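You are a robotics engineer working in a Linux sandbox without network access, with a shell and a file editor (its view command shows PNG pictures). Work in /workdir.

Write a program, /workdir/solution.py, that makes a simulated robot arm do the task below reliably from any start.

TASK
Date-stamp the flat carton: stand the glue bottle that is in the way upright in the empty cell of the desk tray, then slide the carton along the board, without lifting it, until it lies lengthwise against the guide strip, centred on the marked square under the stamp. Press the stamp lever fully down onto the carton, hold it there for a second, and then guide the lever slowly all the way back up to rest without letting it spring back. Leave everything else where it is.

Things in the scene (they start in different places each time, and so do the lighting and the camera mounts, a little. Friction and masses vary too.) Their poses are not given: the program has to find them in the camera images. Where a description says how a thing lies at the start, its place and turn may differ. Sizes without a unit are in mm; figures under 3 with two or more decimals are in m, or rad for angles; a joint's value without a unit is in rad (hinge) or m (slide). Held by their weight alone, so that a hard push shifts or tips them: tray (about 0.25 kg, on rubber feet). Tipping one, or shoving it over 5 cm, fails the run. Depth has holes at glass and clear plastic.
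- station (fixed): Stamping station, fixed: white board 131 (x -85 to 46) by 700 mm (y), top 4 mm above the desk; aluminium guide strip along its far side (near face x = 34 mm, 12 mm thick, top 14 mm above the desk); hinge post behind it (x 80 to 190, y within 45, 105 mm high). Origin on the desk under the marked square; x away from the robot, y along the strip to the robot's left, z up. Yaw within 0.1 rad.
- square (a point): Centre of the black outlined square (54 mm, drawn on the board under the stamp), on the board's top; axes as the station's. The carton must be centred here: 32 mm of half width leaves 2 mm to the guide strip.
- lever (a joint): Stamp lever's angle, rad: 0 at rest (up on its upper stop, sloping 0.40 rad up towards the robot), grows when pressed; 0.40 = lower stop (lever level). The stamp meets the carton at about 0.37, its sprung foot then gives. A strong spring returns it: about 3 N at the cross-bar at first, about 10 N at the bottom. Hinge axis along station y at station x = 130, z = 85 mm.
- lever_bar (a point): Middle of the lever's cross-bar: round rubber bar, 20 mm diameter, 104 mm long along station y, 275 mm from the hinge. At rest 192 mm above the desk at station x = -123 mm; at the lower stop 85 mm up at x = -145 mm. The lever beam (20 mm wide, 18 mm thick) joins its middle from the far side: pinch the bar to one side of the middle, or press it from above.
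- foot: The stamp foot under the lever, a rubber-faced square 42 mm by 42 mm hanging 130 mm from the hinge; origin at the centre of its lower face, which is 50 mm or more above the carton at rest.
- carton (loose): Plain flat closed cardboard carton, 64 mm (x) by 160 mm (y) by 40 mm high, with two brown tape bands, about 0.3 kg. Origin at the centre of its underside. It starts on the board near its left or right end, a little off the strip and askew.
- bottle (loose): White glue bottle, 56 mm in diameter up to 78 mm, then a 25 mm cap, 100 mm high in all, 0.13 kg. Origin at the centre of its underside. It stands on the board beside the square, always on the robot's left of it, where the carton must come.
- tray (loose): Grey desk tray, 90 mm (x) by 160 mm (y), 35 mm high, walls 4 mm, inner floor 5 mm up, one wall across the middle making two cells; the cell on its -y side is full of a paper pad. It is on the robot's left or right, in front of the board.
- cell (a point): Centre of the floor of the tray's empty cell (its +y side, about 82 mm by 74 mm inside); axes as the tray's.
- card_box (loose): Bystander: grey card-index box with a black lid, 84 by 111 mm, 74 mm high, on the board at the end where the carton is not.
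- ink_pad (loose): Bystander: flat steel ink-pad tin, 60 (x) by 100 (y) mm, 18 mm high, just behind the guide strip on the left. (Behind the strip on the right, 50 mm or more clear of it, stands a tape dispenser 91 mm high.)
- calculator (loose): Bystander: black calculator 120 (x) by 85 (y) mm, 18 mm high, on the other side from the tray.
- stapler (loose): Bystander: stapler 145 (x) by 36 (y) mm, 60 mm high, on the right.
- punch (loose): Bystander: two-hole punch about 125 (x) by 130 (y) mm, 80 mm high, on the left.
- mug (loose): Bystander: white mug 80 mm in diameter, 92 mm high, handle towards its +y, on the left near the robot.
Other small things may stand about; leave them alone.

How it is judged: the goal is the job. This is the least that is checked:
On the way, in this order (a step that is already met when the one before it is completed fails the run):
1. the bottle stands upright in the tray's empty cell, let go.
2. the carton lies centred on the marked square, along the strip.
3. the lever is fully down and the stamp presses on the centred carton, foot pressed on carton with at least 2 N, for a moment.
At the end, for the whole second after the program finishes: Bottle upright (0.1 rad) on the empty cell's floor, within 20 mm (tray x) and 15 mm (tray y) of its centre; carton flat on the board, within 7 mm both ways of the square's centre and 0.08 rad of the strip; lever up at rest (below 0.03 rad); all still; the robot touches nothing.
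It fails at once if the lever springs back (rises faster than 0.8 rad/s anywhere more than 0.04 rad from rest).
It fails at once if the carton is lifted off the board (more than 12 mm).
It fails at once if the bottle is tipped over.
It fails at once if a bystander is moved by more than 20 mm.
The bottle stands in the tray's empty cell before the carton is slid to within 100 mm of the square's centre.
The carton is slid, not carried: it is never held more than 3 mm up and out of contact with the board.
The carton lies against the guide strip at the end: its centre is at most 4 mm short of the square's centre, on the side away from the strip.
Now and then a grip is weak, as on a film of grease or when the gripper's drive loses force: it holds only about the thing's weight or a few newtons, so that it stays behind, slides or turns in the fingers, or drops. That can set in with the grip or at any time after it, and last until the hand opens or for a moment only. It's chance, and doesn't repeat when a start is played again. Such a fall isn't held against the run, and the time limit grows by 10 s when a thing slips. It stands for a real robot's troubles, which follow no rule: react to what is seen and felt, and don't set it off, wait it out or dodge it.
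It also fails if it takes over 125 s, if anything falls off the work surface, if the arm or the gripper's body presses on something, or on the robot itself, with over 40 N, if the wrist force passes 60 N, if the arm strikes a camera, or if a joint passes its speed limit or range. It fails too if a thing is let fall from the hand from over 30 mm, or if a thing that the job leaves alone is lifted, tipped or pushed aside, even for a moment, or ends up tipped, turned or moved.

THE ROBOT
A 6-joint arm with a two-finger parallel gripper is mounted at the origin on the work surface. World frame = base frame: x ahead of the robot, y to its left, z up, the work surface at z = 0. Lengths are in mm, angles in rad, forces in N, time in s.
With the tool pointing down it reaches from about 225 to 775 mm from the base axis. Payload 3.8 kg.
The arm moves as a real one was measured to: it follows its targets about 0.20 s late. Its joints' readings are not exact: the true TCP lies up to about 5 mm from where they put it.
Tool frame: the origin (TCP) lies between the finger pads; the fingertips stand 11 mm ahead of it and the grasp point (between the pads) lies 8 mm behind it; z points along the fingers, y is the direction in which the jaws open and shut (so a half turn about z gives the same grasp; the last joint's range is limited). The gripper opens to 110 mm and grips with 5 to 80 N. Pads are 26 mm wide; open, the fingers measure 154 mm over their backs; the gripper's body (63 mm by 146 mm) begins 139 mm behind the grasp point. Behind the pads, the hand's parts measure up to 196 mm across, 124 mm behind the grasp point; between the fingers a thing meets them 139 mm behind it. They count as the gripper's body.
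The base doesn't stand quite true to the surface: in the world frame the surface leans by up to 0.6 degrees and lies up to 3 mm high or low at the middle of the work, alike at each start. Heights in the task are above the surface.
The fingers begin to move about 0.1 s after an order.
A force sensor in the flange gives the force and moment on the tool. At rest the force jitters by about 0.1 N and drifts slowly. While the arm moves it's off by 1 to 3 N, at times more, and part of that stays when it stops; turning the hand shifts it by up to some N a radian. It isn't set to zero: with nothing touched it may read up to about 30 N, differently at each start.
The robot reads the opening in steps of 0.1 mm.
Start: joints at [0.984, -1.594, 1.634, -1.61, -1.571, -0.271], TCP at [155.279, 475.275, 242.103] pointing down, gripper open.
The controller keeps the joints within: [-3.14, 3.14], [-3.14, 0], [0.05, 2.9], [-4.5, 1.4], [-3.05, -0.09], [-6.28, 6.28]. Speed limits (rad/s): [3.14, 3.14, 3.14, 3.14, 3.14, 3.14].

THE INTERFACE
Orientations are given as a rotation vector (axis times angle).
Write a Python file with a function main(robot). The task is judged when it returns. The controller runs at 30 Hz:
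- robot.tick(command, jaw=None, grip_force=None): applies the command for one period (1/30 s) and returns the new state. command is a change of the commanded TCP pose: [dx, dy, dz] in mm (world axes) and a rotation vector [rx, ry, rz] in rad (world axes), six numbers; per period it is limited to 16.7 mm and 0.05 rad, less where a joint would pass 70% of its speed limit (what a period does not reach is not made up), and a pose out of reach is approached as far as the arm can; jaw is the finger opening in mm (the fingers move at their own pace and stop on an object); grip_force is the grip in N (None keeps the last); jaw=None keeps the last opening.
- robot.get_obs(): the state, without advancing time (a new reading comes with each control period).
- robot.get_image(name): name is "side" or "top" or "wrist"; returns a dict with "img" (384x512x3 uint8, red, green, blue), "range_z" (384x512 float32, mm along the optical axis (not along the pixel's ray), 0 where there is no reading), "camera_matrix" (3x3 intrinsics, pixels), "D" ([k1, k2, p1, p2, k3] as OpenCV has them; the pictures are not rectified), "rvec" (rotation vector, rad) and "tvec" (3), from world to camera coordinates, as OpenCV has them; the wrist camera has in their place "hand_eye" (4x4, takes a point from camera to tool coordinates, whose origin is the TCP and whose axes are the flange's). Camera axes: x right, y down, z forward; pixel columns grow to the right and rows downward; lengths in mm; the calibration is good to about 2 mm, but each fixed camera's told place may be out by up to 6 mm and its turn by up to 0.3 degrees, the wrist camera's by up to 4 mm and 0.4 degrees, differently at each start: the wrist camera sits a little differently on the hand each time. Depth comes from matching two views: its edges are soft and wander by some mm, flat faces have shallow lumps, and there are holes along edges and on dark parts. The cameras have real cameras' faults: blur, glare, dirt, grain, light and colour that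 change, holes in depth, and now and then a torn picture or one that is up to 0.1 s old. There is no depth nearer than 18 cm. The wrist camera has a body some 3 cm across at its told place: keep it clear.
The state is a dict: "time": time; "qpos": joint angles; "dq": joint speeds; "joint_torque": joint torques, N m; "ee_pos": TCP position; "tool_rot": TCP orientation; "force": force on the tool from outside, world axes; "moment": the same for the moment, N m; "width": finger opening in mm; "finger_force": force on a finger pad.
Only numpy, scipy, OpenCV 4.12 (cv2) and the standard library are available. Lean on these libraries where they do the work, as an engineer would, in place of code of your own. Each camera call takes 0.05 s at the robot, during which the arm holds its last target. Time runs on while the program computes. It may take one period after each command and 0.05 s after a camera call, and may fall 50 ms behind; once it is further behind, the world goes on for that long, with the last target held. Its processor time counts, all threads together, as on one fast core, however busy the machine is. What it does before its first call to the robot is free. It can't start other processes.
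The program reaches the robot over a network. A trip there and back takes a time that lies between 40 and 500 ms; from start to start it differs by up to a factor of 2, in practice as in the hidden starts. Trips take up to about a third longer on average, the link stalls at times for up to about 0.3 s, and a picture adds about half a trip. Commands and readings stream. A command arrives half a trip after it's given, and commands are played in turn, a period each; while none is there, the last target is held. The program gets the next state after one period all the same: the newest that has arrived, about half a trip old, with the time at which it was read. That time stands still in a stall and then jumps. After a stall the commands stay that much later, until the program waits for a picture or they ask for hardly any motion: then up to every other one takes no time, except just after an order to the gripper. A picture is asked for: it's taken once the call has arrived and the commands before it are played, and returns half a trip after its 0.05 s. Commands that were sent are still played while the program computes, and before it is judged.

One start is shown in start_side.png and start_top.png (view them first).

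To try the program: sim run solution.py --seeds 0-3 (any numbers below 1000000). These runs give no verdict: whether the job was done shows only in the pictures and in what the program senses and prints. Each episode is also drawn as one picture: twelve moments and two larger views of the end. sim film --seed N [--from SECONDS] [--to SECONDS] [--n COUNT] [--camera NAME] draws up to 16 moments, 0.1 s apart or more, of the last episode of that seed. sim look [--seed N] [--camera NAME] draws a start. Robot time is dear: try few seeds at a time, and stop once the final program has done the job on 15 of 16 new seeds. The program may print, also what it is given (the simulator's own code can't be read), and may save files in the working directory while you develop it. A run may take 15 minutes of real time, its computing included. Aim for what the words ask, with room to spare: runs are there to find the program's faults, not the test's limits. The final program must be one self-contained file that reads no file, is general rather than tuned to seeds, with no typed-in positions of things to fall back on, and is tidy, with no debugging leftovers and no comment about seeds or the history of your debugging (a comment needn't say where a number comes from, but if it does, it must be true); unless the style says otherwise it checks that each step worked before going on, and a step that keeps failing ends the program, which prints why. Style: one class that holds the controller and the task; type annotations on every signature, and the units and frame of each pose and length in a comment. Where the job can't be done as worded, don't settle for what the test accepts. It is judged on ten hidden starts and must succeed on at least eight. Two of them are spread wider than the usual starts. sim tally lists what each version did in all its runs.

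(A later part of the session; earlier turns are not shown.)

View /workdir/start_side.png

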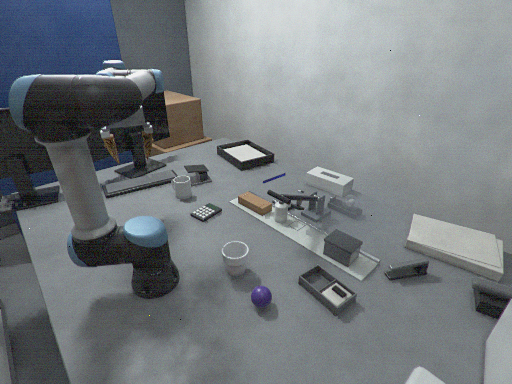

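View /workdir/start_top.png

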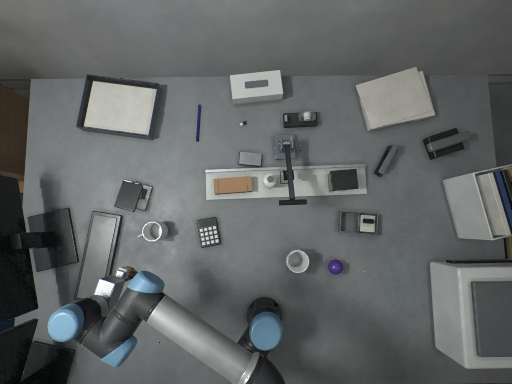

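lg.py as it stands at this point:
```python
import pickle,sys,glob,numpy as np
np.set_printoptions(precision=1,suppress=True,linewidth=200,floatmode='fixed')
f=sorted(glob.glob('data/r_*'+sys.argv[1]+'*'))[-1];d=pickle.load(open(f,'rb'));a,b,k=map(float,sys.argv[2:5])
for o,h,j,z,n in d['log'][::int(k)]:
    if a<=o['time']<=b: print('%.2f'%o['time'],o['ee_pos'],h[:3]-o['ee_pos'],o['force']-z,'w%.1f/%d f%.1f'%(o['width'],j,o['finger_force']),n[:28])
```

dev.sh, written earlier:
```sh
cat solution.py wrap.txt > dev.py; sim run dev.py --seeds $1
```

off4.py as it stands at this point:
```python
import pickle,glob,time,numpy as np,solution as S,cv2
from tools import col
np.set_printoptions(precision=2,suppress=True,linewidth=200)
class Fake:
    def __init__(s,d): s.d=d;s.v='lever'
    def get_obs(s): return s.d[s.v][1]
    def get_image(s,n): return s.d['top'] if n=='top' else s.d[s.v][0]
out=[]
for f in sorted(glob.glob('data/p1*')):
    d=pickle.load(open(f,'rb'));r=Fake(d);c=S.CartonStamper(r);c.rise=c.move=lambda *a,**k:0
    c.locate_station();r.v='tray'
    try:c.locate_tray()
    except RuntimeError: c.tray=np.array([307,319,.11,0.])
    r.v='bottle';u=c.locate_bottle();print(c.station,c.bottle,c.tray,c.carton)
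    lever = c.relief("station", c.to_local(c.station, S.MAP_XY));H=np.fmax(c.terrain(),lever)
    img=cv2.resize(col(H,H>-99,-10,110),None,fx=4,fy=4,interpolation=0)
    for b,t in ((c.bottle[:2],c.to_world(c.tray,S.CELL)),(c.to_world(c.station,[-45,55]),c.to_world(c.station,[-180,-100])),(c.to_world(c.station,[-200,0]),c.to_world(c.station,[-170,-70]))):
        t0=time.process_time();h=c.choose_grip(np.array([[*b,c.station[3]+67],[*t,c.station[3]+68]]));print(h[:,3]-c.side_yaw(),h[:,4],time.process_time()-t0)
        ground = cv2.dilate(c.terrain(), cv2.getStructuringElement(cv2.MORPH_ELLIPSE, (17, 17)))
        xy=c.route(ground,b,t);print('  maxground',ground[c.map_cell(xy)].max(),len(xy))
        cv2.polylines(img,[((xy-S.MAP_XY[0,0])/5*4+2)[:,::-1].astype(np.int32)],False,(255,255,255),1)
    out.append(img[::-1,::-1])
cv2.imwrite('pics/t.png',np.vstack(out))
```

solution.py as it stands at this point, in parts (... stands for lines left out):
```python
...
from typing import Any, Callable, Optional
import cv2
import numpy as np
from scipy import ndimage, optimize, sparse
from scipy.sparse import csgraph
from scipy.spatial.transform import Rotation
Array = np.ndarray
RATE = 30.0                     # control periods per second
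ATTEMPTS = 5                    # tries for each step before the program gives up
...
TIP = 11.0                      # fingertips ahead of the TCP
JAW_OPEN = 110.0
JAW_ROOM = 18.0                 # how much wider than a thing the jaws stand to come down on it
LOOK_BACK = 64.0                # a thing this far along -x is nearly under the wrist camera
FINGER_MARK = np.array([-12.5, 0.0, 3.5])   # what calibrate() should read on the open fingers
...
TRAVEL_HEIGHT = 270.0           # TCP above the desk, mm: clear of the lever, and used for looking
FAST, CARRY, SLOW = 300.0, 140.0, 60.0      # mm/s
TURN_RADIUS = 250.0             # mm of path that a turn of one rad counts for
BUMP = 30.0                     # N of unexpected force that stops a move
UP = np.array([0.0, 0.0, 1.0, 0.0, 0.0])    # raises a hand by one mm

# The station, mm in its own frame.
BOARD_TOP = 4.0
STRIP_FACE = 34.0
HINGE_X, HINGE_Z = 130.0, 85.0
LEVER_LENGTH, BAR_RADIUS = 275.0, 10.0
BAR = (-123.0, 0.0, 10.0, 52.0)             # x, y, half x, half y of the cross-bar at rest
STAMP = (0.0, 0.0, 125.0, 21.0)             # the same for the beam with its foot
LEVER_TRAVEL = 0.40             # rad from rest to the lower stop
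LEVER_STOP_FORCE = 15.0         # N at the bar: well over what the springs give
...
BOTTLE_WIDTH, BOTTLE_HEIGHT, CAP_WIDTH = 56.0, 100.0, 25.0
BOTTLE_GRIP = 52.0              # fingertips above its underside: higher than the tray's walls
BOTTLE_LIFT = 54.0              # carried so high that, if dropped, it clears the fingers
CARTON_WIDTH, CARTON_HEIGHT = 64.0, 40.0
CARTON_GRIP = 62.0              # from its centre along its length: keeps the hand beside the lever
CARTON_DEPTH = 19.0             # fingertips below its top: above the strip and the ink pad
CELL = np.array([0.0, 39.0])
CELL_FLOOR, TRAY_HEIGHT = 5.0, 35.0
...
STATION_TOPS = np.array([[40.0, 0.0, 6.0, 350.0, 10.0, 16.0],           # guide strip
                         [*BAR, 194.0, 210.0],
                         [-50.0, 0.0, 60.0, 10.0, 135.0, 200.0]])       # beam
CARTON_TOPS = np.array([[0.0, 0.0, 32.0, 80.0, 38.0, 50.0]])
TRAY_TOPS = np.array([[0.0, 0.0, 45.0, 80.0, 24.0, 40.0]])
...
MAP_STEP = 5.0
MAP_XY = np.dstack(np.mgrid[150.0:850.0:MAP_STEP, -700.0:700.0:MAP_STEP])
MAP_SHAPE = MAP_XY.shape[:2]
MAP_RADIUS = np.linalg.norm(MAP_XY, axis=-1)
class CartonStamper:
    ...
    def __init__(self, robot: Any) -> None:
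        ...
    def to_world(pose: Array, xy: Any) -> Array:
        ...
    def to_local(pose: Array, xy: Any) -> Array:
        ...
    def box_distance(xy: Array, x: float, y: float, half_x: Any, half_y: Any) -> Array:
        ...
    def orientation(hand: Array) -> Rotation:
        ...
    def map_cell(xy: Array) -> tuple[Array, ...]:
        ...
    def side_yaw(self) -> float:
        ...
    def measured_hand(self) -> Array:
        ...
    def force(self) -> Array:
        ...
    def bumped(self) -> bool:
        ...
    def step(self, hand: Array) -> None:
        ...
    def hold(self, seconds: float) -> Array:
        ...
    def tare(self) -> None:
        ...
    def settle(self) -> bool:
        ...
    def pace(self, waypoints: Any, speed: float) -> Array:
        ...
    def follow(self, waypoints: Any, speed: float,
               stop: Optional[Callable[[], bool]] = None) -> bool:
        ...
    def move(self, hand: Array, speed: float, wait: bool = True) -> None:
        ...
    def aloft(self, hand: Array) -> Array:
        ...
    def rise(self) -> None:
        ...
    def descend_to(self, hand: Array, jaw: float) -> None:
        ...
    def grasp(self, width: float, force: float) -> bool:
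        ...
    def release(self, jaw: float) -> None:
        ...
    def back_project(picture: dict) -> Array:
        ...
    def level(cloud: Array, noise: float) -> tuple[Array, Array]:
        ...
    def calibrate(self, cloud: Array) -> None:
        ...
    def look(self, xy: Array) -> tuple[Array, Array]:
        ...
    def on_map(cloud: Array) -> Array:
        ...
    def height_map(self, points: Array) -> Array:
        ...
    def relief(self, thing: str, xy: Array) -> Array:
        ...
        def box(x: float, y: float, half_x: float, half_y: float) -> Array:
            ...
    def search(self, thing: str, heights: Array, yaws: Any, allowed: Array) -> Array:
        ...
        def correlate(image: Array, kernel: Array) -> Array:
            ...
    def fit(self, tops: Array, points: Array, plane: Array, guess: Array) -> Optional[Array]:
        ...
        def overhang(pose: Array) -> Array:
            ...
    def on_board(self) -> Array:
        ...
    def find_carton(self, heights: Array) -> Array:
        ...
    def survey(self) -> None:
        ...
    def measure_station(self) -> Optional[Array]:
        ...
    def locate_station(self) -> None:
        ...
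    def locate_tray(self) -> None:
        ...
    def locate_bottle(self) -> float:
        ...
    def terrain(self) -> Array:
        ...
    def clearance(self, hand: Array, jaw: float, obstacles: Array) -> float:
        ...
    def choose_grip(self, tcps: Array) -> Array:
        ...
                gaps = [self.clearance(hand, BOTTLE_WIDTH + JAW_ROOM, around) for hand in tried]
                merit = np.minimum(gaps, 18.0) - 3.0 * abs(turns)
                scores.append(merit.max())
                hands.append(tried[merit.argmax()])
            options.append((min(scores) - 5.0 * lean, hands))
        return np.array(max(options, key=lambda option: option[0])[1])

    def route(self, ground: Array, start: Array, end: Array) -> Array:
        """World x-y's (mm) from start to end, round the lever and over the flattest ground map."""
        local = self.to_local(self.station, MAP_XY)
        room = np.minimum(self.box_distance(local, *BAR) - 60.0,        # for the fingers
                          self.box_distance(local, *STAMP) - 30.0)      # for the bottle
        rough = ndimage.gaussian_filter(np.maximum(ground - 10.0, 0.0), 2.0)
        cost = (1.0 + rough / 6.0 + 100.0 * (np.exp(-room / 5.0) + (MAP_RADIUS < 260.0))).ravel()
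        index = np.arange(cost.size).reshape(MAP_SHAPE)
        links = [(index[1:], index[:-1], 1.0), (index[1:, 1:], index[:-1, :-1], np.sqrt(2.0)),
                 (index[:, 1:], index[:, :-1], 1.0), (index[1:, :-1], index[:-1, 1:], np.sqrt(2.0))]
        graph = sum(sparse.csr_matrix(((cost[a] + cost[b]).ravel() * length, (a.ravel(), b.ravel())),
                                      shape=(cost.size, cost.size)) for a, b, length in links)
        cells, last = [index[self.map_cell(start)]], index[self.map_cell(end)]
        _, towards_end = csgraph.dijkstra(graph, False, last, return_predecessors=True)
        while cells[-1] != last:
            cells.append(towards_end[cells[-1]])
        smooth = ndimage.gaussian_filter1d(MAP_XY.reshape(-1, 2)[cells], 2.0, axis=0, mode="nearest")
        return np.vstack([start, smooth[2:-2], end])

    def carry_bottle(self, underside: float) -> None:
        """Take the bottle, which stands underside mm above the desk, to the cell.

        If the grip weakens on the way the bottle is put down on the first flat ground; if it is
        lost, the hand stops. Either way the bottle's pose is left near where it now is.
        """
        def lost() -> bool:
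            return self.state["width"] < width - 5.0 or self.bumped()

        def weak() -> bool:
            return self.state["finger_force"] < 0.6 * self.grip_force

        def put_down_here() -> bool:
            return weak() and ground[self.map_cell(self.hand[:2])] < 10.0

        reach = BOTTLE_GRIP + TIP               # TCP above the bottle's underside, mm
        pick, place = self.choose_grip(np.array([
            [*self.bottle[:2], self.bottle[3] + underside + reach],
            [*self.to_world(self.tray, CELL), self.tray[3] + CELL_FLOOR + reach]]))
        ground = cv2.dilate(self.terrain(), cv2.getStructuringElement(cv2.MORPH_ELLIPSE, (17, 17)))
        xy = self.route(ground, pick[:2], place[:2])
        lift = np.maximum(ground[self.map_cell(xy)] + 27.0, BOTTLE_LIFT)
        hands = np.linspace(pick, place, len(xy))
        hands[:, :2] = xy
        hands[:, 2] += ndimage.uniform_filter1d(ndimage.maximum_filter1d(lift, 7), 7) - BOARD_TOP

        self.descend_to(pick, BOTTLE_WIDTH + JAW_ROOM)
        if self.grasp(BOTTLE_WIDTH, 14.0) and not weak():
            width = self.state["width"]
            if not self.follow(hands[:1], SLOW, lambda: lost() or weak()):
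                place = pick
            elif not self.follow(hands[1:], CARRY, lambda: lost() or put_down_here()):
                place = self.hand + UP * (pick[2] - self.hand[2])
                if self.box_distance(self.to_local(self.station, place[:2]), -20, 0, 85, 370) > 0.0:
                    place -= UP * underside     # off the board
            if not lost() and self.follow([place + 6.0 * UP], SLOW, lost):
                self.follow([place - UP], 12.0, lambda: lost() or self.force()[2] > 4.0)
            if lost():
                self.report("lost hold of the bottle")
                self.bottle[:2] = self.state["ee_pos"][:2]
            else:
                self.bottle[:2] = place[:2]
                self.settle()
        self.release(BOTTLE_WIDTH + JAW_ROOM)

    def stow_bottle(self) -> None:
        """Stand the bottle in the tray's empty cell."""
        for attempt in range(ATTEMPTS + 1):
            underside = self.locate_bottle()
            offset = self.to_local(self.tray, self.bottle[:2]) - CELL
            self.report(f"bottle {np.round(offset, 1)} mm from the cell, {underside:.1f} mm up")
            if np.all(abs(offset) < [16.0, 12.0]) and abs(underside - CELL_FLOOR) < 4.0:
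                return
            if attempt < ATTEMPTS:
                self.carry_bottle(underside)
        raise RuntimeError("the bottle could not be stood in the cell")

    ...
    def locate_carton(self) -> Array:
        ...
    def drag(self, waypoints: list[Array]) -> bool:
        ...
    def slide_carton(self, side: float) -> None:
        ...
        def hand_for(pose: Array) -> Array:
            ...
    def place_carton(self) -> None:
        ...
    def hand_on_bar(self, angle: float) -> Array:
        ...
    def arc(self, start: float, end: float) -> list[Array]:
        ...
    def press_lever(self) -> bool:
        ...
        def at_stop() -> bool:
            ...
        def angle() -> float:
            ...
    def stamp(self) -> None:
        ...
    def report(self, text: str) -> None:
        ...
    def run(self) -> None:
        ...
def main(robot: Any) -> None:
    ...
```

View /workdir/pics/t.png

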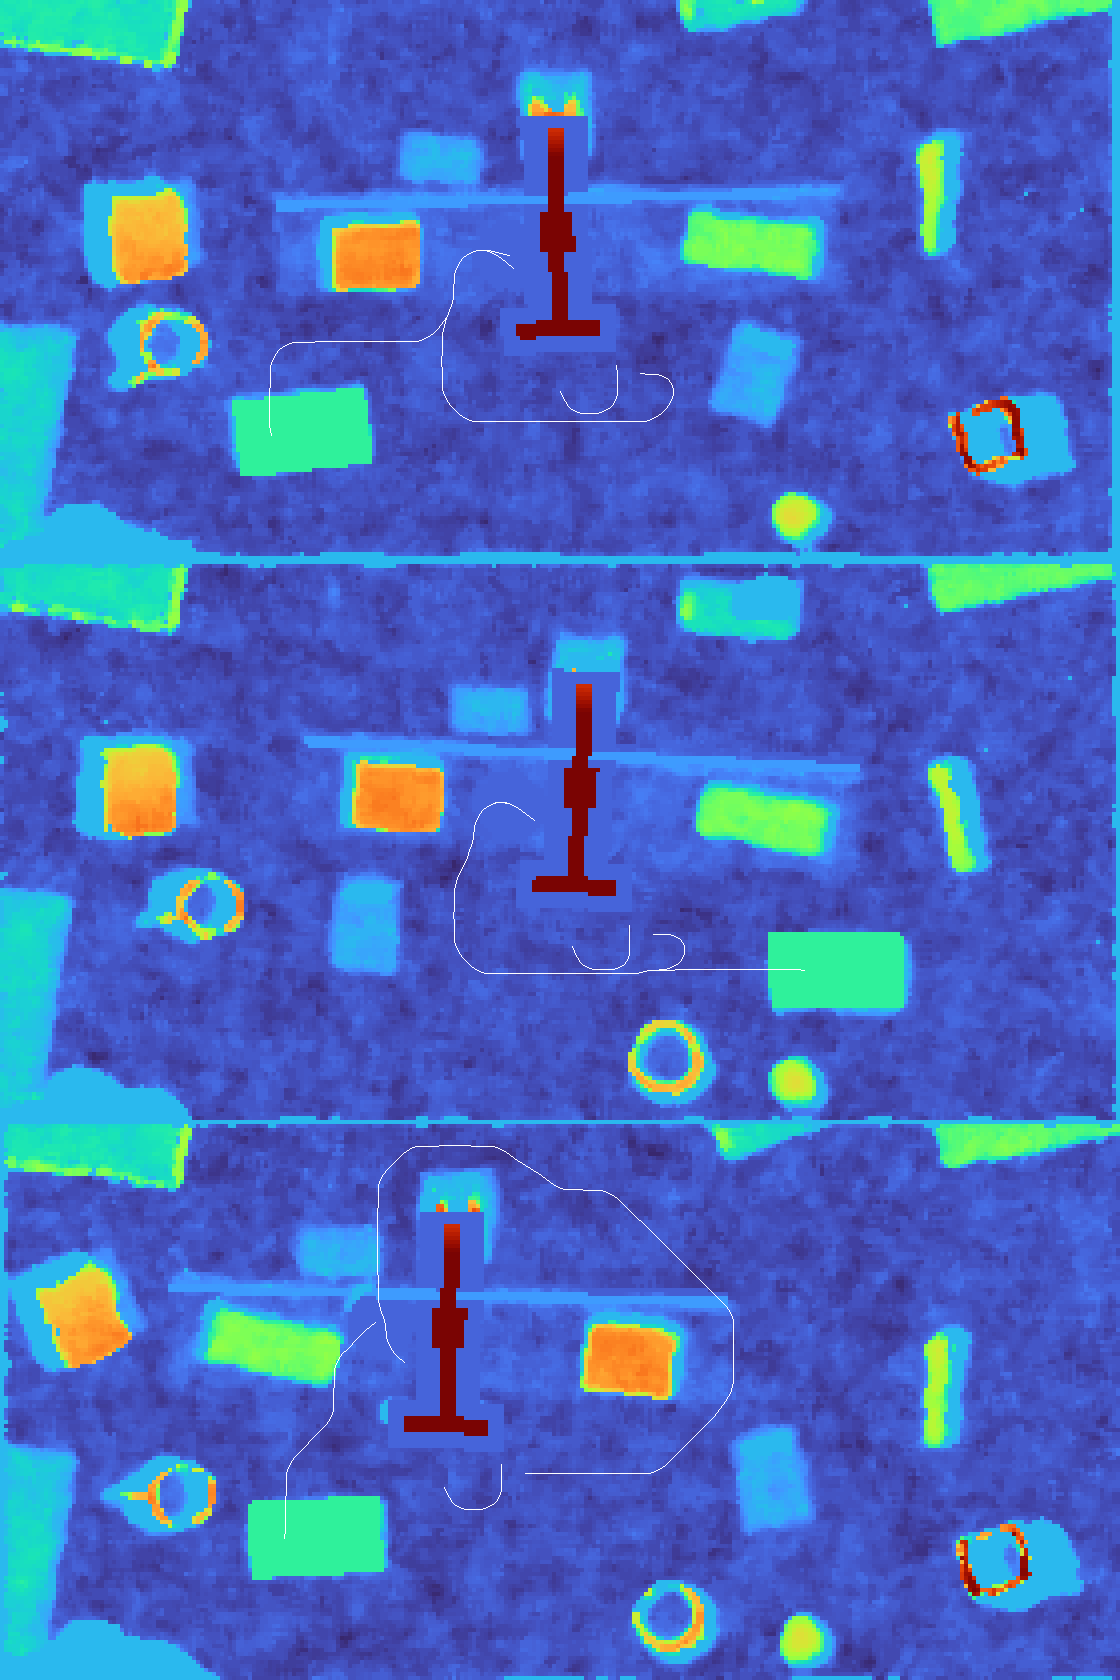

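```bash
cd /workdir; python3 - <<'E'
s=open('solution.py').read()
a=s.index("    def route(");b=s.index("        index = np.arange(cost.size)")
s=s[:a]+'''    def route(self, ground: Array, start: Array, end: Array) -> Array:
        """World x-y's (mm) from one hand to another, round the lever, over the lowest ground map."""
        turn = max(abs(hand[3] - self.side_yaw()) for hand in (start, end))
        finger_x, finger_y = 62.0, 22.0 + 60.0 * np.sin(turn) + 70.0 * start[4]     # at the bar, mm
        local = self.to_local(self.station, MAP_XY)
        room = np.minimum(self.box_distance(local, *BAR[:2], BAR[2] + finger_x, BAR[3] + finger_y),
                          self.box_distance(local, *STAMP) - BOTTLE_WIDTH / 2)
        barred = (MAP_RADIUS < 260.0) | (local[..., 0] > 60.0)
        rough = ndimage.gaussian_filter(np.maximum(ground - 10.0, 0.0), 2.0)
        cost = (1.0 + rough / 6.0 + 40.0 * np.exp(-room / 5.0) + 100.0 * barred).ravel()
'''+s[b:]
s=s.replace("[index[self.map_cell(start)]], index[self.map_cell(end)]","[index[self.map_cell(start[:2])]], index[self.map_cell(end[:2])]")
s=s.replace("np.vstack([start, smooth[2:-2], end])","np.vstack([start[:2], smooth[2:-2], end[:2]])")
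a=s.index("    def carry_bottle(");b=s.index("    def stow_bottle")
s=s[:a]+'''    def carry_bottle(self, underside: float) -> None:
        """Take the bottle, which stands underside mm above the desk, to the cell.

        If the grip weakens on the way the bottle is put down on the first flat ground; if it is
        lost, the hand stops. Either way the bottle's pose is left near where it now is.
        """
        def lost() -> bool:
            return self.state["width"] < held_width - 5.0

        def weak() -> bool:
            return self.state["finger_force"] < 0.6 * self.grip_force

        def halt() -> bool:
            if self.bumped():
                raise RuntimeError("the hand ran into something with the bottle")
            return lost() or (weak() and flat[self.map_cell(self.hand[:2])])

        reach = BOTTLE_GRIP + TIP               # TCP above the bottle's underside, mm
        pick, place = self.choose_grip(np.array([
            [*self.bottle[:2], self.bottle[3] + underside + reach],
            [*self.to_world(self.tray, CELL), self.tray[3] + CELL_FLOOR + reach]]))
        ground = cv2.dilate(self.terrain(), cv2.getStructuringElement(cv2.MORPH_ELLIPSE, (17, 17)))
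        off_edge = abs(self.to_local(self.station, MAP_XY)[..., 0] - BOARD_EDGE) > 35.0
        flat = (ground < 12.0) & off_edge
        xy = self.route(ground, pick, place)
        lift = np.maximum(ground[self.map_cell(xy)] + 27.0, BOTTLE_LIFT)
        hands = np.linspace(pick - underside * UP, place - CELL_FLOOR * UP, len(xy))
        hands[:, :2] = xy
        hands[:, 2] += ndimage.uniform_filter1d(ndimage.maximum_filter1d(lift, 7), 7)

        self.descend_to(pick, BOTTLE_WIDTH + JAW_ROOM)
        if not self.grasp(BOTTLE_WIDTH, 14.0) or weak():
            self.report("no firm grip on the bottle")
            self.release(BOTTLE_WIDTH + JAW_ROOM)
            return
        held_width = self.state["width"]
        if not self.follow(hands[:1], SLOW, lambda: lost() or weak()):
            place = pick
        elif not self.follow(hands[1:], CARRY, halt):
            place = self.hand + UP * (pick[2] - underside - self.hand[2])
        if not lost() and self.follow([place + 6.0 * UP], SLOW, lambda: lost() or self.bumped()):
            self.follow([place - UP], 12.0, lambda: lost() or self.force()[2] > 4.0)
        if lost():
            self.report("lost hold of the bottle")
            self.bottle[:2] = self.state["ee_pos"][:2]
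        else:
            self.bottle[:2] = place[:2]
            self.settle()
        self.release(BOTTLE_WIDTH + JAW_ROOM)

'''+s[b:]
s=s.replace("BOARD_TOP = 4.0\n","BOARD_TOP, BOARD_EDGE = 4.0, -85.0          # its height, and the x of its near edge\n")
open('solution.py','w').write(s)
E
sed -i 's/c.route(ground,b,t)/c.route(ground,h[0],h[1])/' off4.py; python3 off4.py; bash dev.sh 3
```

View /workdir/pics/t.png

```text
[558.69   1.2    0.02  -1.15] [528.21  61.18   0.    -0.69] [307.   319.     0.11   0.  ] [ 540.   -240.     -0.12    0.  ]
[0. 0.] [0.24 0.24] 0.0969628440000001
  maxground 35.0 88
[-0.25 -0.25] [0.08 0.08] 0.02759367200000007
  maxground 7.46857226582388 102
[1.  1.5] [0.16 0.16] 0.024623507000000266
  maxground 4.0 23
[563.74 -28.03  -0.05  -3.37] [542.7  61.2   0.   -2.7] [ 335.3  -347.66    0.02   -6.09] [ 525.   -255.     -0.19    0.  ]
[0. 0.] [0.08 0.08] 0.07444087200000027
  maxground 35.0 117
[-0.25 -0.75] [0.16 0.16] 0.02609553399999953
  maxground 77.99347422299323 106
[-1.25 -0.25] [0. 0.] 0.029865261000001198
  maxground 4.0 24
[588.54 136.25  -0.03   0.07] [594.89 228.42   0.     0.48] [326.13 303.26   0.05   0.61] [565.   355.    -0.24   0.  ]
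[0. 0.] [0. 0.] 0.06928950800000067
  maxground 35.0 57
[-0.25  1.5 ] [0.16 0.16] 0.03405745899999957
  maxground 48.35966644952851 112
[ 1.25 -0.25] [0. 0.] 0.023473854999998878
  maxground 5.572810741147732 24
seed 3: ran (64.31 s, 1.32 s of it while the program computed)
  peaks (forces smoothed over 0.04 s; joint_speed as a share of its limit): {'wrist_N': 22.44, 'joint_speed': 0.35}
  printed:
     11.0 s  bottle [ 191.9 -319.9] mm from the cell, 3.9 mm up
     25.2 s  bottle [-0.7  1.6] mm from the cell, 4.2 mm up
     29.0 s  carton at -27.5, -242.3 mm, -0.128 rad from the square
     42.0 s  carton at 1.7, 0.6 mm, 0.003 rad from the square
     54.2 s  lever held at 0.424 rad with 21.7 N
     62.7 s  carton at 0.5, 0.5 mm, 0.008 rad from the square
     62.7 s  done
    data/r_15243_559_1.pkl station [ 5.5958e+02  1.6600e+00  2.0000e-02 -1.0100e+00] tray [3.0751e+02 3.1924e+02 1.1000e-01 7.3000e-01] mount [ 1.7  0.7 -0.5]
seed 3 drawn, picture: /workdir/pics/film_9_3.png
1 run
```

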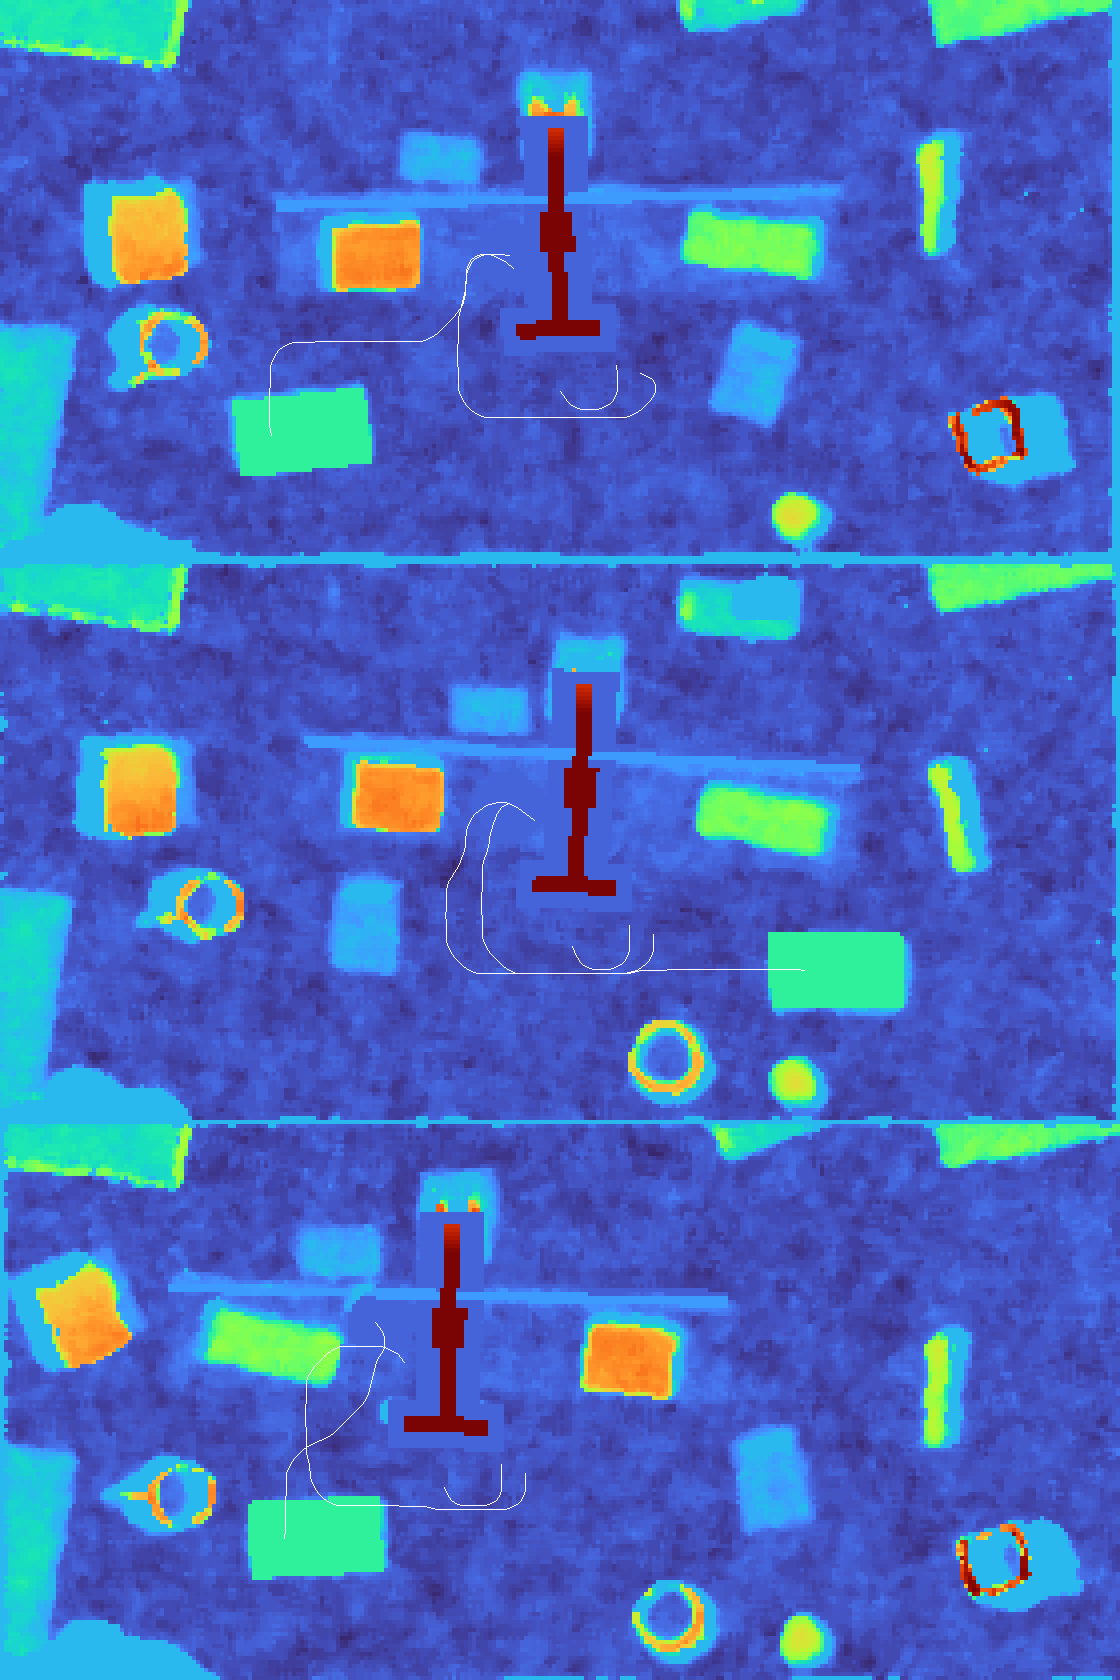

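```bash
cd /workdir; python3 lg.py 559_1 14 23.5 7; echo; python3 lg.py 559_1 36 39.5 6; echo; python3 lg.py 559_1 45.3 59 6
```

```text
14.03 [528.1  60.3  66.8] [ 0.0 -0.0 -0.6] [ 0.1 -0.3  0.4] w74.0/74 f0.0 settle<move<descend_to<carry
14.26 [528.1  60.3  66.3] [-0.0  0.0 -0.1] [-0.0 -0.0  0.0] w74.0/42 f0.0 grasp<carry_bottle<stow_bott
14.49 [528.1  60.3  66.3] [-0.0  0.0 -0.0] [0.3 0.0 0.1] w74.0/42 f0.0 grasp<carry_bottle<stow_bott
14.72 [528.1  60.3  66.3] [-0.0  0.0 -0.0] [0.1 0.3 0.3] w53.7/42 f14.0 grasp<carry_bottle<stow_bott
14.94 [528.2  60.3  66.3] [-0.1  0.0  0.6] [0.2 0.2 0.1] w53.7/42 f14.0 follow<carry_bottle<stow_bot
15.19 [528.1  60.3  66.3] [-0.0  0.0 11.6] [0.3 0.1 0.2] w53.7/42 f14.0 follow<carry_bottle<stow_bot
15.42 [527.9  60.3  67.7] [ 0.2 -0.0 23.6] [ 0.5  0.1 -2.4] w53.7/42 f14.0 follow<carry_bottle<stow_bot
15.66 [528.0  60.3  78.0] [ 0.1  0.0 26.8] [ 1.1 -0.3 -1.8] w53.7/42 f14.0 follow<carry_bottle<stow_bot
15.89 [528.1  60.3  91.1] [ 0.0 -0.0 24.6] [ 0.3 -0.7 -2.6] w53.7/42 f14.0 follow<carry_bottle<stow_bot
16.12 [528.1  60.4 104.1] [ 1.3  7.1 12.2] [-0.5 -0.3 -2.7] w53.7/42 f14.0 follow<carry_bottle<stow_bot
16.36 [528.1  60.5 114.2] [-0.8 36.4  2.3] [ 0.0 -1.1 -1.9] w53.7/42 f14.0 follow<carry_bottle<stow_bot
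16.59 [529.3  70.2 116.0] [-27.1  44.3   0.5] [-0.0 -0.9 -2.0] w53.7/42 f14.0 follow<carry_bottle<stow_bot
16.82 [524.8  96.4 116.2] [-54.7  21.3   0.4] [ 1.4 -0.2 -3.0] w53.7/42 f14.0 follow<carry_bottle<stow_bot
17.04 [503.2 111.8 116.4] [-59.3  24.5   0.3] [ 0.8  0.4 -1.4] w53.7/42 f14.0 follow<carry_bottle<stow_bot
17.29 [470.6 119.6 116.6] [-47.2  41.7   0.2] [ 0.9 -1.2 -2.5] w53.7/42 f14.0 follow<carry_bottle<stow_bot
17.52 [445.3 136.5 116.7] [-25.3  56.7   0.2] [ 0.4 -0.3 -3.0] w53.7/42 f14.0 follow<carry_bottle<stow_bot
17.76 [425.7 162.4 116.7] [-5.7 63.2  0.3] [ 0.8 -0.9 -1.8] w53.7/42 f14.0 follow<carry_bottle<stow_bot
17.99 [420.8 193.2 116.8] [-0.8 64.8  0.3] [ 0.8 -0.6 -2.3] w53.7/42 f14.0 follow<carry_bottle<stow_bot
18.23 [420.3 226.6 117.0] [-0.3 63.9  0.2] [ 0.9 -0.9 -1.7] w53.7/42 f14.0 follow<carry_bottle<stow_bot
18.46 [420.2 257.8 117.1] [-0.4 65.0  0.2] [ 0.3 -0.1 -2.3] w53.7/42 f14.0 follow<carry_bottle<stow_bot
18.68 [420.2 289.1 117.2] [-13.1  62.0   4.2] [-0.1 -0.1 -2.5] w53.7/42 f14.0 follow<carry_bottle<stow_bot
18.92 [419.3 321.4 117.4] [-42.0  38.6   8.1] [ 1.0 -0.7 -1.6] w53.7/42 f14.0 follow<carry_bottle<stow_bot
19.15 [406.0 348.4 121.3] [-61.1  11.6   4.4] [ 1.4  0.2 -2.7] w53.7/42 f14.0 follow<carry_bottle<stow_bot
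19.39 [376.8 358.8 124.9] [-63.2   0.9   0.8] [ 0.8 -0.8 -2.2] w53.7/42 f14.0 follow<carry_bottle<stow_bot
19.62 [346.0 360.0 125.5] [-42.6  -2.0   0.0] [ 0.8 -0.5 -1.9] w53.7/42 f14.0 follow<carry_bottle<stow_bot
19.86 [315.8 359.4 125.7] [-12.4  -1.4  -9.8] [ 0.6 -0.3 -1.8] w53.7/42 f14.0 follow<carry_bottle<stow_bot
20.09 [304.9 358.2 124.6] [ -1.6  -0.2 -22.4] [ 0.0 -0.3 -1.7] w53.7/42 f14.0 follow<carry_bottle<stow_bot
20.32 [303.6 358.0 115.3] [ -0.2  -0.0 -26.8] [-0.3  0.0 -1.7] w53.7/42 f14.0 follow<carry_bottle<stow_bot
20.56 [303.4 358.0 102.1] [  0.0  -0.0 -25.9] [ 0.7 -0.2 -1.5] w53.7/42 f14.0 follow<carry_bottle<stow_bot
20.79 [303.3 358.0  88.4] [  0.0  -0.0 -14.3] [ 0.3 -0.9 -2.4] w53.7/42 f14.0 follow<carry_bottle<stow_bot
21.02 [303.3 358.0  77.5] [ 0.1  0.1 -6.0] [ 0.0  0.1 -2.2] w53.7/42 f14.0 follow<carry_bottle<stow_bot
21.24 [303.3 358.0  74.1] [ 0.1  0.1 -5.4] [-0.1 -0.1 -1.2] w53.7/42 f14.0 follow<carry_bottle<stow_bot
21.49 [303.3 358.0  71.3] [ 0.0  0.1 -3.6] [ 0.5 -0.2 -1.3] w53.7/42 f14.0 settle<carry_bottle<stow_bot
21.73 [303.3 358.0  68.7] [ 0.1  0.1 -1.0] [ 0.5 -0.4 -1.1] w53.7/42 f14.0 settle<carry_bottle<stow_bot
21.95 [303.3 358.0  67.8] [ 0.1  0.0 -0.1] [ 0.0 -0.2 -0.1] w53.7/74 f14.0 release<carry_bottle<stow_bo
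22.19 [303.4 358.0  67.7] [0.0 0.1 0.0] [ 0.2 -0.2  0.4] w56.8/74 f0.0 release<carry_bottle<stow_bo
22.43 [303.4 358.0  67.8] [-0.0 -0.0  6.4] [ 0.3 -0.2  0.3] w73.9/74 f0.0 follow<rise<release<carry_bo
22.64 [303.4 358.0  67.8] [-0.0  0.0 48.3] [ 0.6 -0.3  0.2] w74.0/74 f0.0 follow<rise<release<carry_bo
22.89 [303.3 357.9  77.7] [  0.1   0.1 105.0] [-0.3 -0.1 -1.4] w74.0/74 f0.0 follow<rise<release<carry_bo
23.12 [303.8 358.4 119.5] [ -0.4  -0.3 123.9] [ 0.6 -0.2 -1.1] w74.0/74 f0.0 follow<rise<release<carry_bo
23.36 [304.3 358.8 182.7] [-1.0 -0.8 85.8] [ 1.0 -1.1 -0.1] w74.0/74 f0.0 follow<rise<release<carry_bo

36.12 [556.5 -88.9  34.6] [ 3.0 28.7 -0.1] [-0.4 -2.0  3.3] w62.2/50 f20.0 drag<slide_carton<place_cart
36.33 [558.3 -73.3  34.6] [ 1.2 13.1 -0.2] [-0.4 -1.6  3.0] w62.2/50 f20.0 settle<slide_carton<place_ca
36.52 [559.4 -63.3  34.7] [ 0.1  3.0 -0.3] [-0.2 -2.0  2.6] w62.2/50 f20.0 settle<slide_carton<place_ca
36.73 [559.7 -61.0  34.7] [-0.2  0.7 -0.3] [-0.5 -2.1  2.6] w62.2/50 f20.0 hold<tare<slide_carton<place
36.92 [559.8 -60.7  34.8] [-0.1  0.4 -0.3] [-0.1 -0.0 -0.0] w62.2/50 f20.0 follow<slide_carton<place_ca
37.12 [559.7 -60.6  34.7] [ 0.3  0.4 -0.3] [ 0.1 -0.2 -0.2] w62.2/50 f20.0 follow<slide_carton<place_ca
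37.31 [559.8 -60.6  34.8] [ 0.6  0.4 -0.3] [-0.4  0.0  0.6] w62.2/50 f20.0 follow<slide_carton<place_ca
37.50 [560.0 -60.5  34.7] [ 0.9  0.3 -0.3] [-1.2  0.5  1.1] w62.2/50 f20.0 follow<slide_carton<place_ca
37.73 [560.3 -60.4  34.7] [ 0.9  0.2 -0.2] [-1.7  1.1  1.3] w62.2/50 f20.0 follow<slide_carton<place_ca
37.92 [560.8 -60.4  34.7] [ 0.8  0.2 -0.3] [-1.6  1.5  1.3] w62.2/50 f20.0 follow<slide_carton<place_ca
38.12 [561.2 -60.3  34.7] [ 0.8  0.2 -0.3] [-1.7  1.8  1.3] w62.2/50 f20.0 follow<slide_carton<place_ca
38.33 [561.6 -60.3  34.7] [ 0.9  0.1 -0.2] [-1.9  1.5  1.2] w62.2/50 f20.0 follow<slide_carton<place_ca
38.52 [561.9 -60.3  34.7] [ 0.9  0.2 -0.2] [-2.7  1.3  2.2] w62.2/50 f20.0 follow<slide_carton<place_ca
38.73 [562.3 -60.3  34.7] [ 0.9  0.2 -0.3] [-3.3  1.3  2.3] w62.2/50 f20.0 follow<slide_carton<place_ca
38.92 [562.5 -60.3  34.6] [ 1.1  0.2 -0.2] [-4.5  1.2  2.9] w62.2/50 f20.0 follow<slide_carton<place_ca
39.12 [562.7 -60.3  34.7] [ 1.0  0.2 -0.2] [-7.2  1.5  5.4] w62.2/50 f20.0 hold<slide_carton<place_cart
39.32 [562.9 -60.3  34.6] [ 0.9  0.2 -0.2] [-10.5   1.5   7.6] w62.3/82 f20.0 release<slide_carton<place_c

45.34 [442.7  -1.1 232.1] [ -0.1   0.0 -10.0] [-1.8 -0.3  0.3] w59.9/60 f0.0 settle<move<descend_to<press
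45.53 [442.7  -1.0 224.4] [-0.0 -0.0 -2.3] [-1.8 -0.6  0.2] w59.9/60 f0.0 settle<move<descend_to<press
45.74 [442.7  -1.0 222.4] [-0.0  0.0 -0.3] [-1.8 -0.3  0.2] w59.9/60 f0.0 hold<tare<descend_to<press_l
45.93 [442.7  -1.1 222.1] [-1.0 -0.0 -2.1] [0.3 0.1 0.1] w59.9/60 f0.0 follow<press_lever<stamp<run
46.13 [442.6  -1.1 222.1] [ -5.1  -0.1 -10.5] [-0.2  0.1  0.2] w59.9/60 f0.0 follow<press_lever<stamp<run
46.34 [442.0  -1.1 220.7] [ -8.4  -0.2 -18.1] [-0.0  0.4  0.4] w59.9/60 f0.0 follow<press_lever<stamp<run
46.53 [439.0  -1.2 214.5] [ -9.1  -0.2 -21.1] [ 0.4  0.0 -0.1] w59.9/60 f0.0 follow<press_lever<stamp<run
46.74 [435.2  -1.3 205.7] [ -8.6  -0.1 -21.6] [0.9 0.4 3.0] w59.9/60 f1.2 follow<press_lever<stamp<run
46.93 [431.6  -1.3 197.1] [ -8.0  -0.2 -22.4] [1.2 0.1 3.0] w59.9/60 f1.3 follow<press_lever<stamp<run
47.15 [427.9  -1.4 187.1] [ -7.0  -0.2 -21.8] [1.5 0.3 2.7] w59.9/60 f1.5 follow<press_lever<stamp<run
47.34 [425.0  -1.4 178.2] [ -6.3  -0.2 -22.5] [0.9 0.8 3.0] w59.9/60 f1.7 follow<press_lever<stamp<run
47.52 [422.4  -1.5 169.5] [ -5.8  -0.2 -23.5] [0.9 1.4 3.4] w59.9/60 f1.8 follow<press_lever<stamp<run
47.74 [419.8  -1.5 159.2] [ -4.8  -0.2 -22.9] [1.0 1.2 4.4] w59.9/60 f2.0 follow<press_lever<stamp<run
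47.93 [417.8  -1.6 150.0] [ -4.1  -0.2 -23.4] [1.3 2.2 4.4] w59.9/60 f2.2 follow<press_lever<stamp<run
48.14 [415.9  -1.6 139.8] [ -3.2  -0.2 -23.1] [0.3 2.0 5.1] w59.9/60 f2.3 follow<press_lever<stamp<run
48.33 [414.6  -1.6 130.5] [ -2.1  -0.2 -17.3] [0.7 2.5 5.7] w59.9/60 f2.5 follow<press_lever<stamp<run
48.54 [413.5  -1.6 120.5] [-1.0 -0.2 -7.9] [0.2 3.1 5.1] w59.9/60 f2.7 follow<press_lever<stamp<run
48.73 [413.0  -1.6 115.0] [-0.6 -0.2 -3.2] [0.0 2.5 5.8] w59.9/60 f2.7 follow<press_lever<stamp<run
48.94 [412.9  -1.6 113.4] [-0.6 -0.2 -2.4] [0.5 2.7 6.3] w59.9/60 f3.0 follow<press_lever<stamp<run
49.14 [412.9  -1.6 112.5] [-0.6 -0.2 -2.3] [0.8 2.5 6.9] w59.9/60 f3.3 follow<press_lever<stamp<run
49.34 [412.8  -1.6 111.7] [-0.6 -0.1 -2.3] [0.4 2.3 7.2] w59.9/60 f3.4 follow<press_lever<stamp<run
49.54 [412.8  -1.6 110.9] [-0.6 -0.2 -2.3] [0.5 2.6 7.5] w59.9/60 f3.5 follow<press_lever<stamp<run
49.74 [412.8  -1.6 110.2] [-0.6 -0.2 -2.3] [0.6 2.4 7.7] w59.9/60 f3.6 follow<press_lever<stamp<run
49.94 [412.7  -1.6 109.3] [-0.6 -0.2 -2.3] [0.7 2.8 7.6] w59.9/60 f3.7 follow<press_lever<stamp<run
50.14 [412.7  -1.6 108.5] [-0.6 -0.2 -2.3] [0.5 2.4 7.8] w59.9/60 f3.8 follow<press_lever<stamp<run
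50.34 [412.7  -1.6 107.8] [-0.6 -0.2 -2.3] [0.2 2.8 7.9] w59.9/60 f3.9 follow<press_lever<stamp<run
50.54 [412.6  -1.6 107.0] [-0.6 -0.2 -2.3] [0.1 2.6 8.2] w59.9/60 f4.0 follow<press_lever<stamp<run
50.73 [412.6  -1.6 106.2] [-0.6 -0.2 -2.4] [0.1 2.9 8.2] w59.9/60 f4.0 follow<press_lever<stamp<run
50.92 [412.6  -1.6 105.5] [-0.6 -0.2 -2.4] [-0.0  3.3  8.3] w59.9/60 f4.1 follow<press_lever<stamp<run
51.12 [412.5  -1.6 104.6] [-0.6 -0.2 -2.4] [0.1 3.1 9.0] w59.9/60 f4.3 follow<press_lever<stamp<run
51.33 [412.5  -1.6 103.8] [-0.6 -0.2 -2.4] [0.0 2.9 9.2] w59.9/60 f4.4 follow<press_lever<stamp<run
51.54 [412.5  -1.5 103.0] [-0.6 -0.2 -2.4] [-0.2  3.3  9.1] w59.9/60 f4.6 follow<press_lever<stamp<run
51.74 [412.5  -1.6 102.3] [-0.6 -0.2 -2.4] [-0.7  3.2 10.8] w59.9/60 f5.5 follow<press_lever<stamp<run
51.92 [412.6  -1.6 101.7] [-0.7 -0.2 -2.7] [-1.0  3.6 13.4] w59.9/60 f6.7 follow<press_lever<stamp<run
52.14 [412.7  -1.6 101.0] [-0.8 -0.2 -2.5] [-1.6  4.0 16.1] w59.9/60 f8.1 hold<press_lever<stamp<run
52.34 [412.8  -1.6 100.4] [-0.9 -0.2 -1.9] [-2.4  4.5 18.8] w59.9/60 f9.5 hold<press_lever<stamp<run
52.54 [412.9  -1.6  99.8] [-1.0 -0.1 -1.3] [-3.0  4.8 21.3] w59.9/60 f10.6 hold<press_lever<stamp<run
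52.74 [412.9  -1.7  99.7] [-1.0 -0.1 -1.2] [-3.2  4.6 21.7] w59.9/60 f10.8 hold<<genexpr><press_lever<s
52.93 [412.9  -1.6  99.7] [-1.0 -0.1 -1.2] [-3.1  4.6 21.6] w59.9/60 f10.8 hold<<genexpr><press_lever<s
53.12 [412.9  -1.7  99.7] [-1.0 -0.1 -1.2] [-3.1  4.5 21.8] w59.9/60 f10.9 hold<<genexpr><press_lever<s
53.32 [412.9  -1.6  99.7] [-1.0 -0.1 -1.2] [-3.1  4.9 21.8] w59.9/60 f10.9 hold<<genexpr><press_lever<s
53.54 [412.9  -1.6  99.7] [-1.0 -0.1 -1.2] [-3.2  4.8 21.9] w59.9/60 f10.9 hold<<genexpr><press_lever<s
53.73 [412.9  -1.6  99.7] [-1.0 -0.1 -1.2] [-3.3  4.6 21.8] w59.9/60 f10.9 hold<<genexpr><press_lever<s
53.94 [412.9  -1.7  99.7] [-1.0 -0.1 -1.2] [-3.1  4.6 21.9] w59.9/60 f10.9 hold<<genexpr><press_lever<s
54.14 [412.9  -1.7  99.7] [-1.0 -0.1 -1.2] [-3.3  4.5 21.8] w59.9/60 f10.9 hold<<genexpr><press_lever<s
54.34 [412.9  -1.6  99.7] [-0.9 -0.1  1.8] [-3.1  4.7 21.7] w59.9/60 f10.9 follow<press_lever<stamp<run
54.54 [412.9  -1.6  99.7] [-0.6 -0.1  9.8] [-3.2  4.7 21.7] w59.9/60 f10.8 follow<press_lever<stamp<run
54.73 [412.7  -1.6 101.3] [ 0.1 -0.1 16.1] [-1.5  4.2 13.8] w59.9/60 f7.0 follow<press_lever<stamp<run
54.94 [412.7  -1.6 107.5] [ 0.9 -0.2 17.9] [0.4 2.1 6.5] w59.9/60 f3.5 follow<press_lever<stamp<run
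55.13 [413.0  -1.5 114.8] [ 1.5 -0.2 18.5] [0.9 2.3 4.7] w59.9/60 f2.7 follow<press_lever<stamp<run
55.34 [413.7  -1.6 123.1] [ 2.1 -0.1 18.2] [0.5 2.1 5.4] w59.9/60 f2.6 follow<press_lever<stamp<run
55.54 [414.6  -1.6 131.0] [ 2.6 -0.1 18.1] [0.3 2.1 4.3] w59.9/60 f2.4 follow<press_lever<stamp<run
55.74 [415.8  -1.6 138.9] [ 3.2 -0.0 18.0] [0.7 1.6 3.9] w59.9/60 f2.3 follow<press_lever<stamp<run
55.93 [417.1  -1.6 146.4] [ 3.7 -0.0 18.2] [0.7 1.8 4.3] w59.9/60 f2.2 follow<press_lever<stamp<run
56.14 [418.7  -1.6 154.6] [ 4.2  0.0 17.7] [0.7 1.3 3.0] w59.9/60 f2.0 follow<press_lever<stamp<run
56.33 [420.5  -1.5 162.0] [ 4.8  0.1 17.9] [0.9 0.8 3.1] w59.9/60 f1.9 follow<press_lever<stamp<run
56.54 [422.6  -1.5 170.1] [ 5.2  0.1 17.5] [0.5 1.3 2.8] w59.9/60 f1.7 follow<press_lever<stamp<run
56.74 [424.8  -1.4 177.7] [ 5.8  0.1 17.4] [1.0 0.6 2.9] w59.9/60 f1.6 follow<press_lever<stamp<run
56.94 [427.3  -1.4 185.3] [ 6.3  0.1 17.2] [1.3 0.2 2.3] w59.9/60 f1.5 follow<press_lever<stamp<run
57.13 [429.8  -1.4 192.4] [ 6.9  0.2 17.4] [1.2 0.7 1.9] w59.9/60 f1.3 follow<press_lever<stamp<run
57.34 [432.8  -1.3 200.2] [ 7.3  0.2 16.9] [0.7 0.8 2.0] w59.9/60 f1.2 follow<press_lever<stamp<run
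57.54 [435.9  -1.2 207.5] [ 6.7  0.2 14.5] [ 1.1 -0.3  1.4] w59.9/60 f1.1 follow<press_lever<stamp<run
57.74 [439.0  -1.2 214.6] [ 3.6  0.1 15.6] [-0.0 -0.1 -0.5] w59.9/60 f0.0 follow<rise<press_lever<stam
57.94 [441.8  -1.1 220.3] [ 0.8  0.0 37.0] [ 0.3 -0.3 -0.3] w59.9/60 f0.0 follow<rise<press_lever<stam
58.14 [442.5  -1.1 227.4] [ 0.2  0.0 41.6] [-0.4  0.4 -1.1] w59.9/60 f0.0 follow<rise<press_lever<stam
58.34 [442.8  -1.1 248.6] [ 3.0 -2.2 20.3] [ 0.3 -1.1 -0.3] w59.9/110 f0.0 follow<move<look<measure_sta
58.53 [442.9  -1.1 264.4] [12.6 -9.0  4.6] [-0.0 -0.2 -0.2] w61.6/110 f0.0 follow<move<look<measure_sta
58.74 [445.0  -2.6 268.3] [ 23.4 -16.5   0.7] [-0.7  0.3 -1.3] w108.2/110 f0.0 follow<move<look<measure_sta
58.94 [452.6  -7.9 269.0] [ 28.7 -20.3  -0.0] [-0.3  0.2 -0.2] w110.0/110 f0.0 follow<move<look<measure_sta
```

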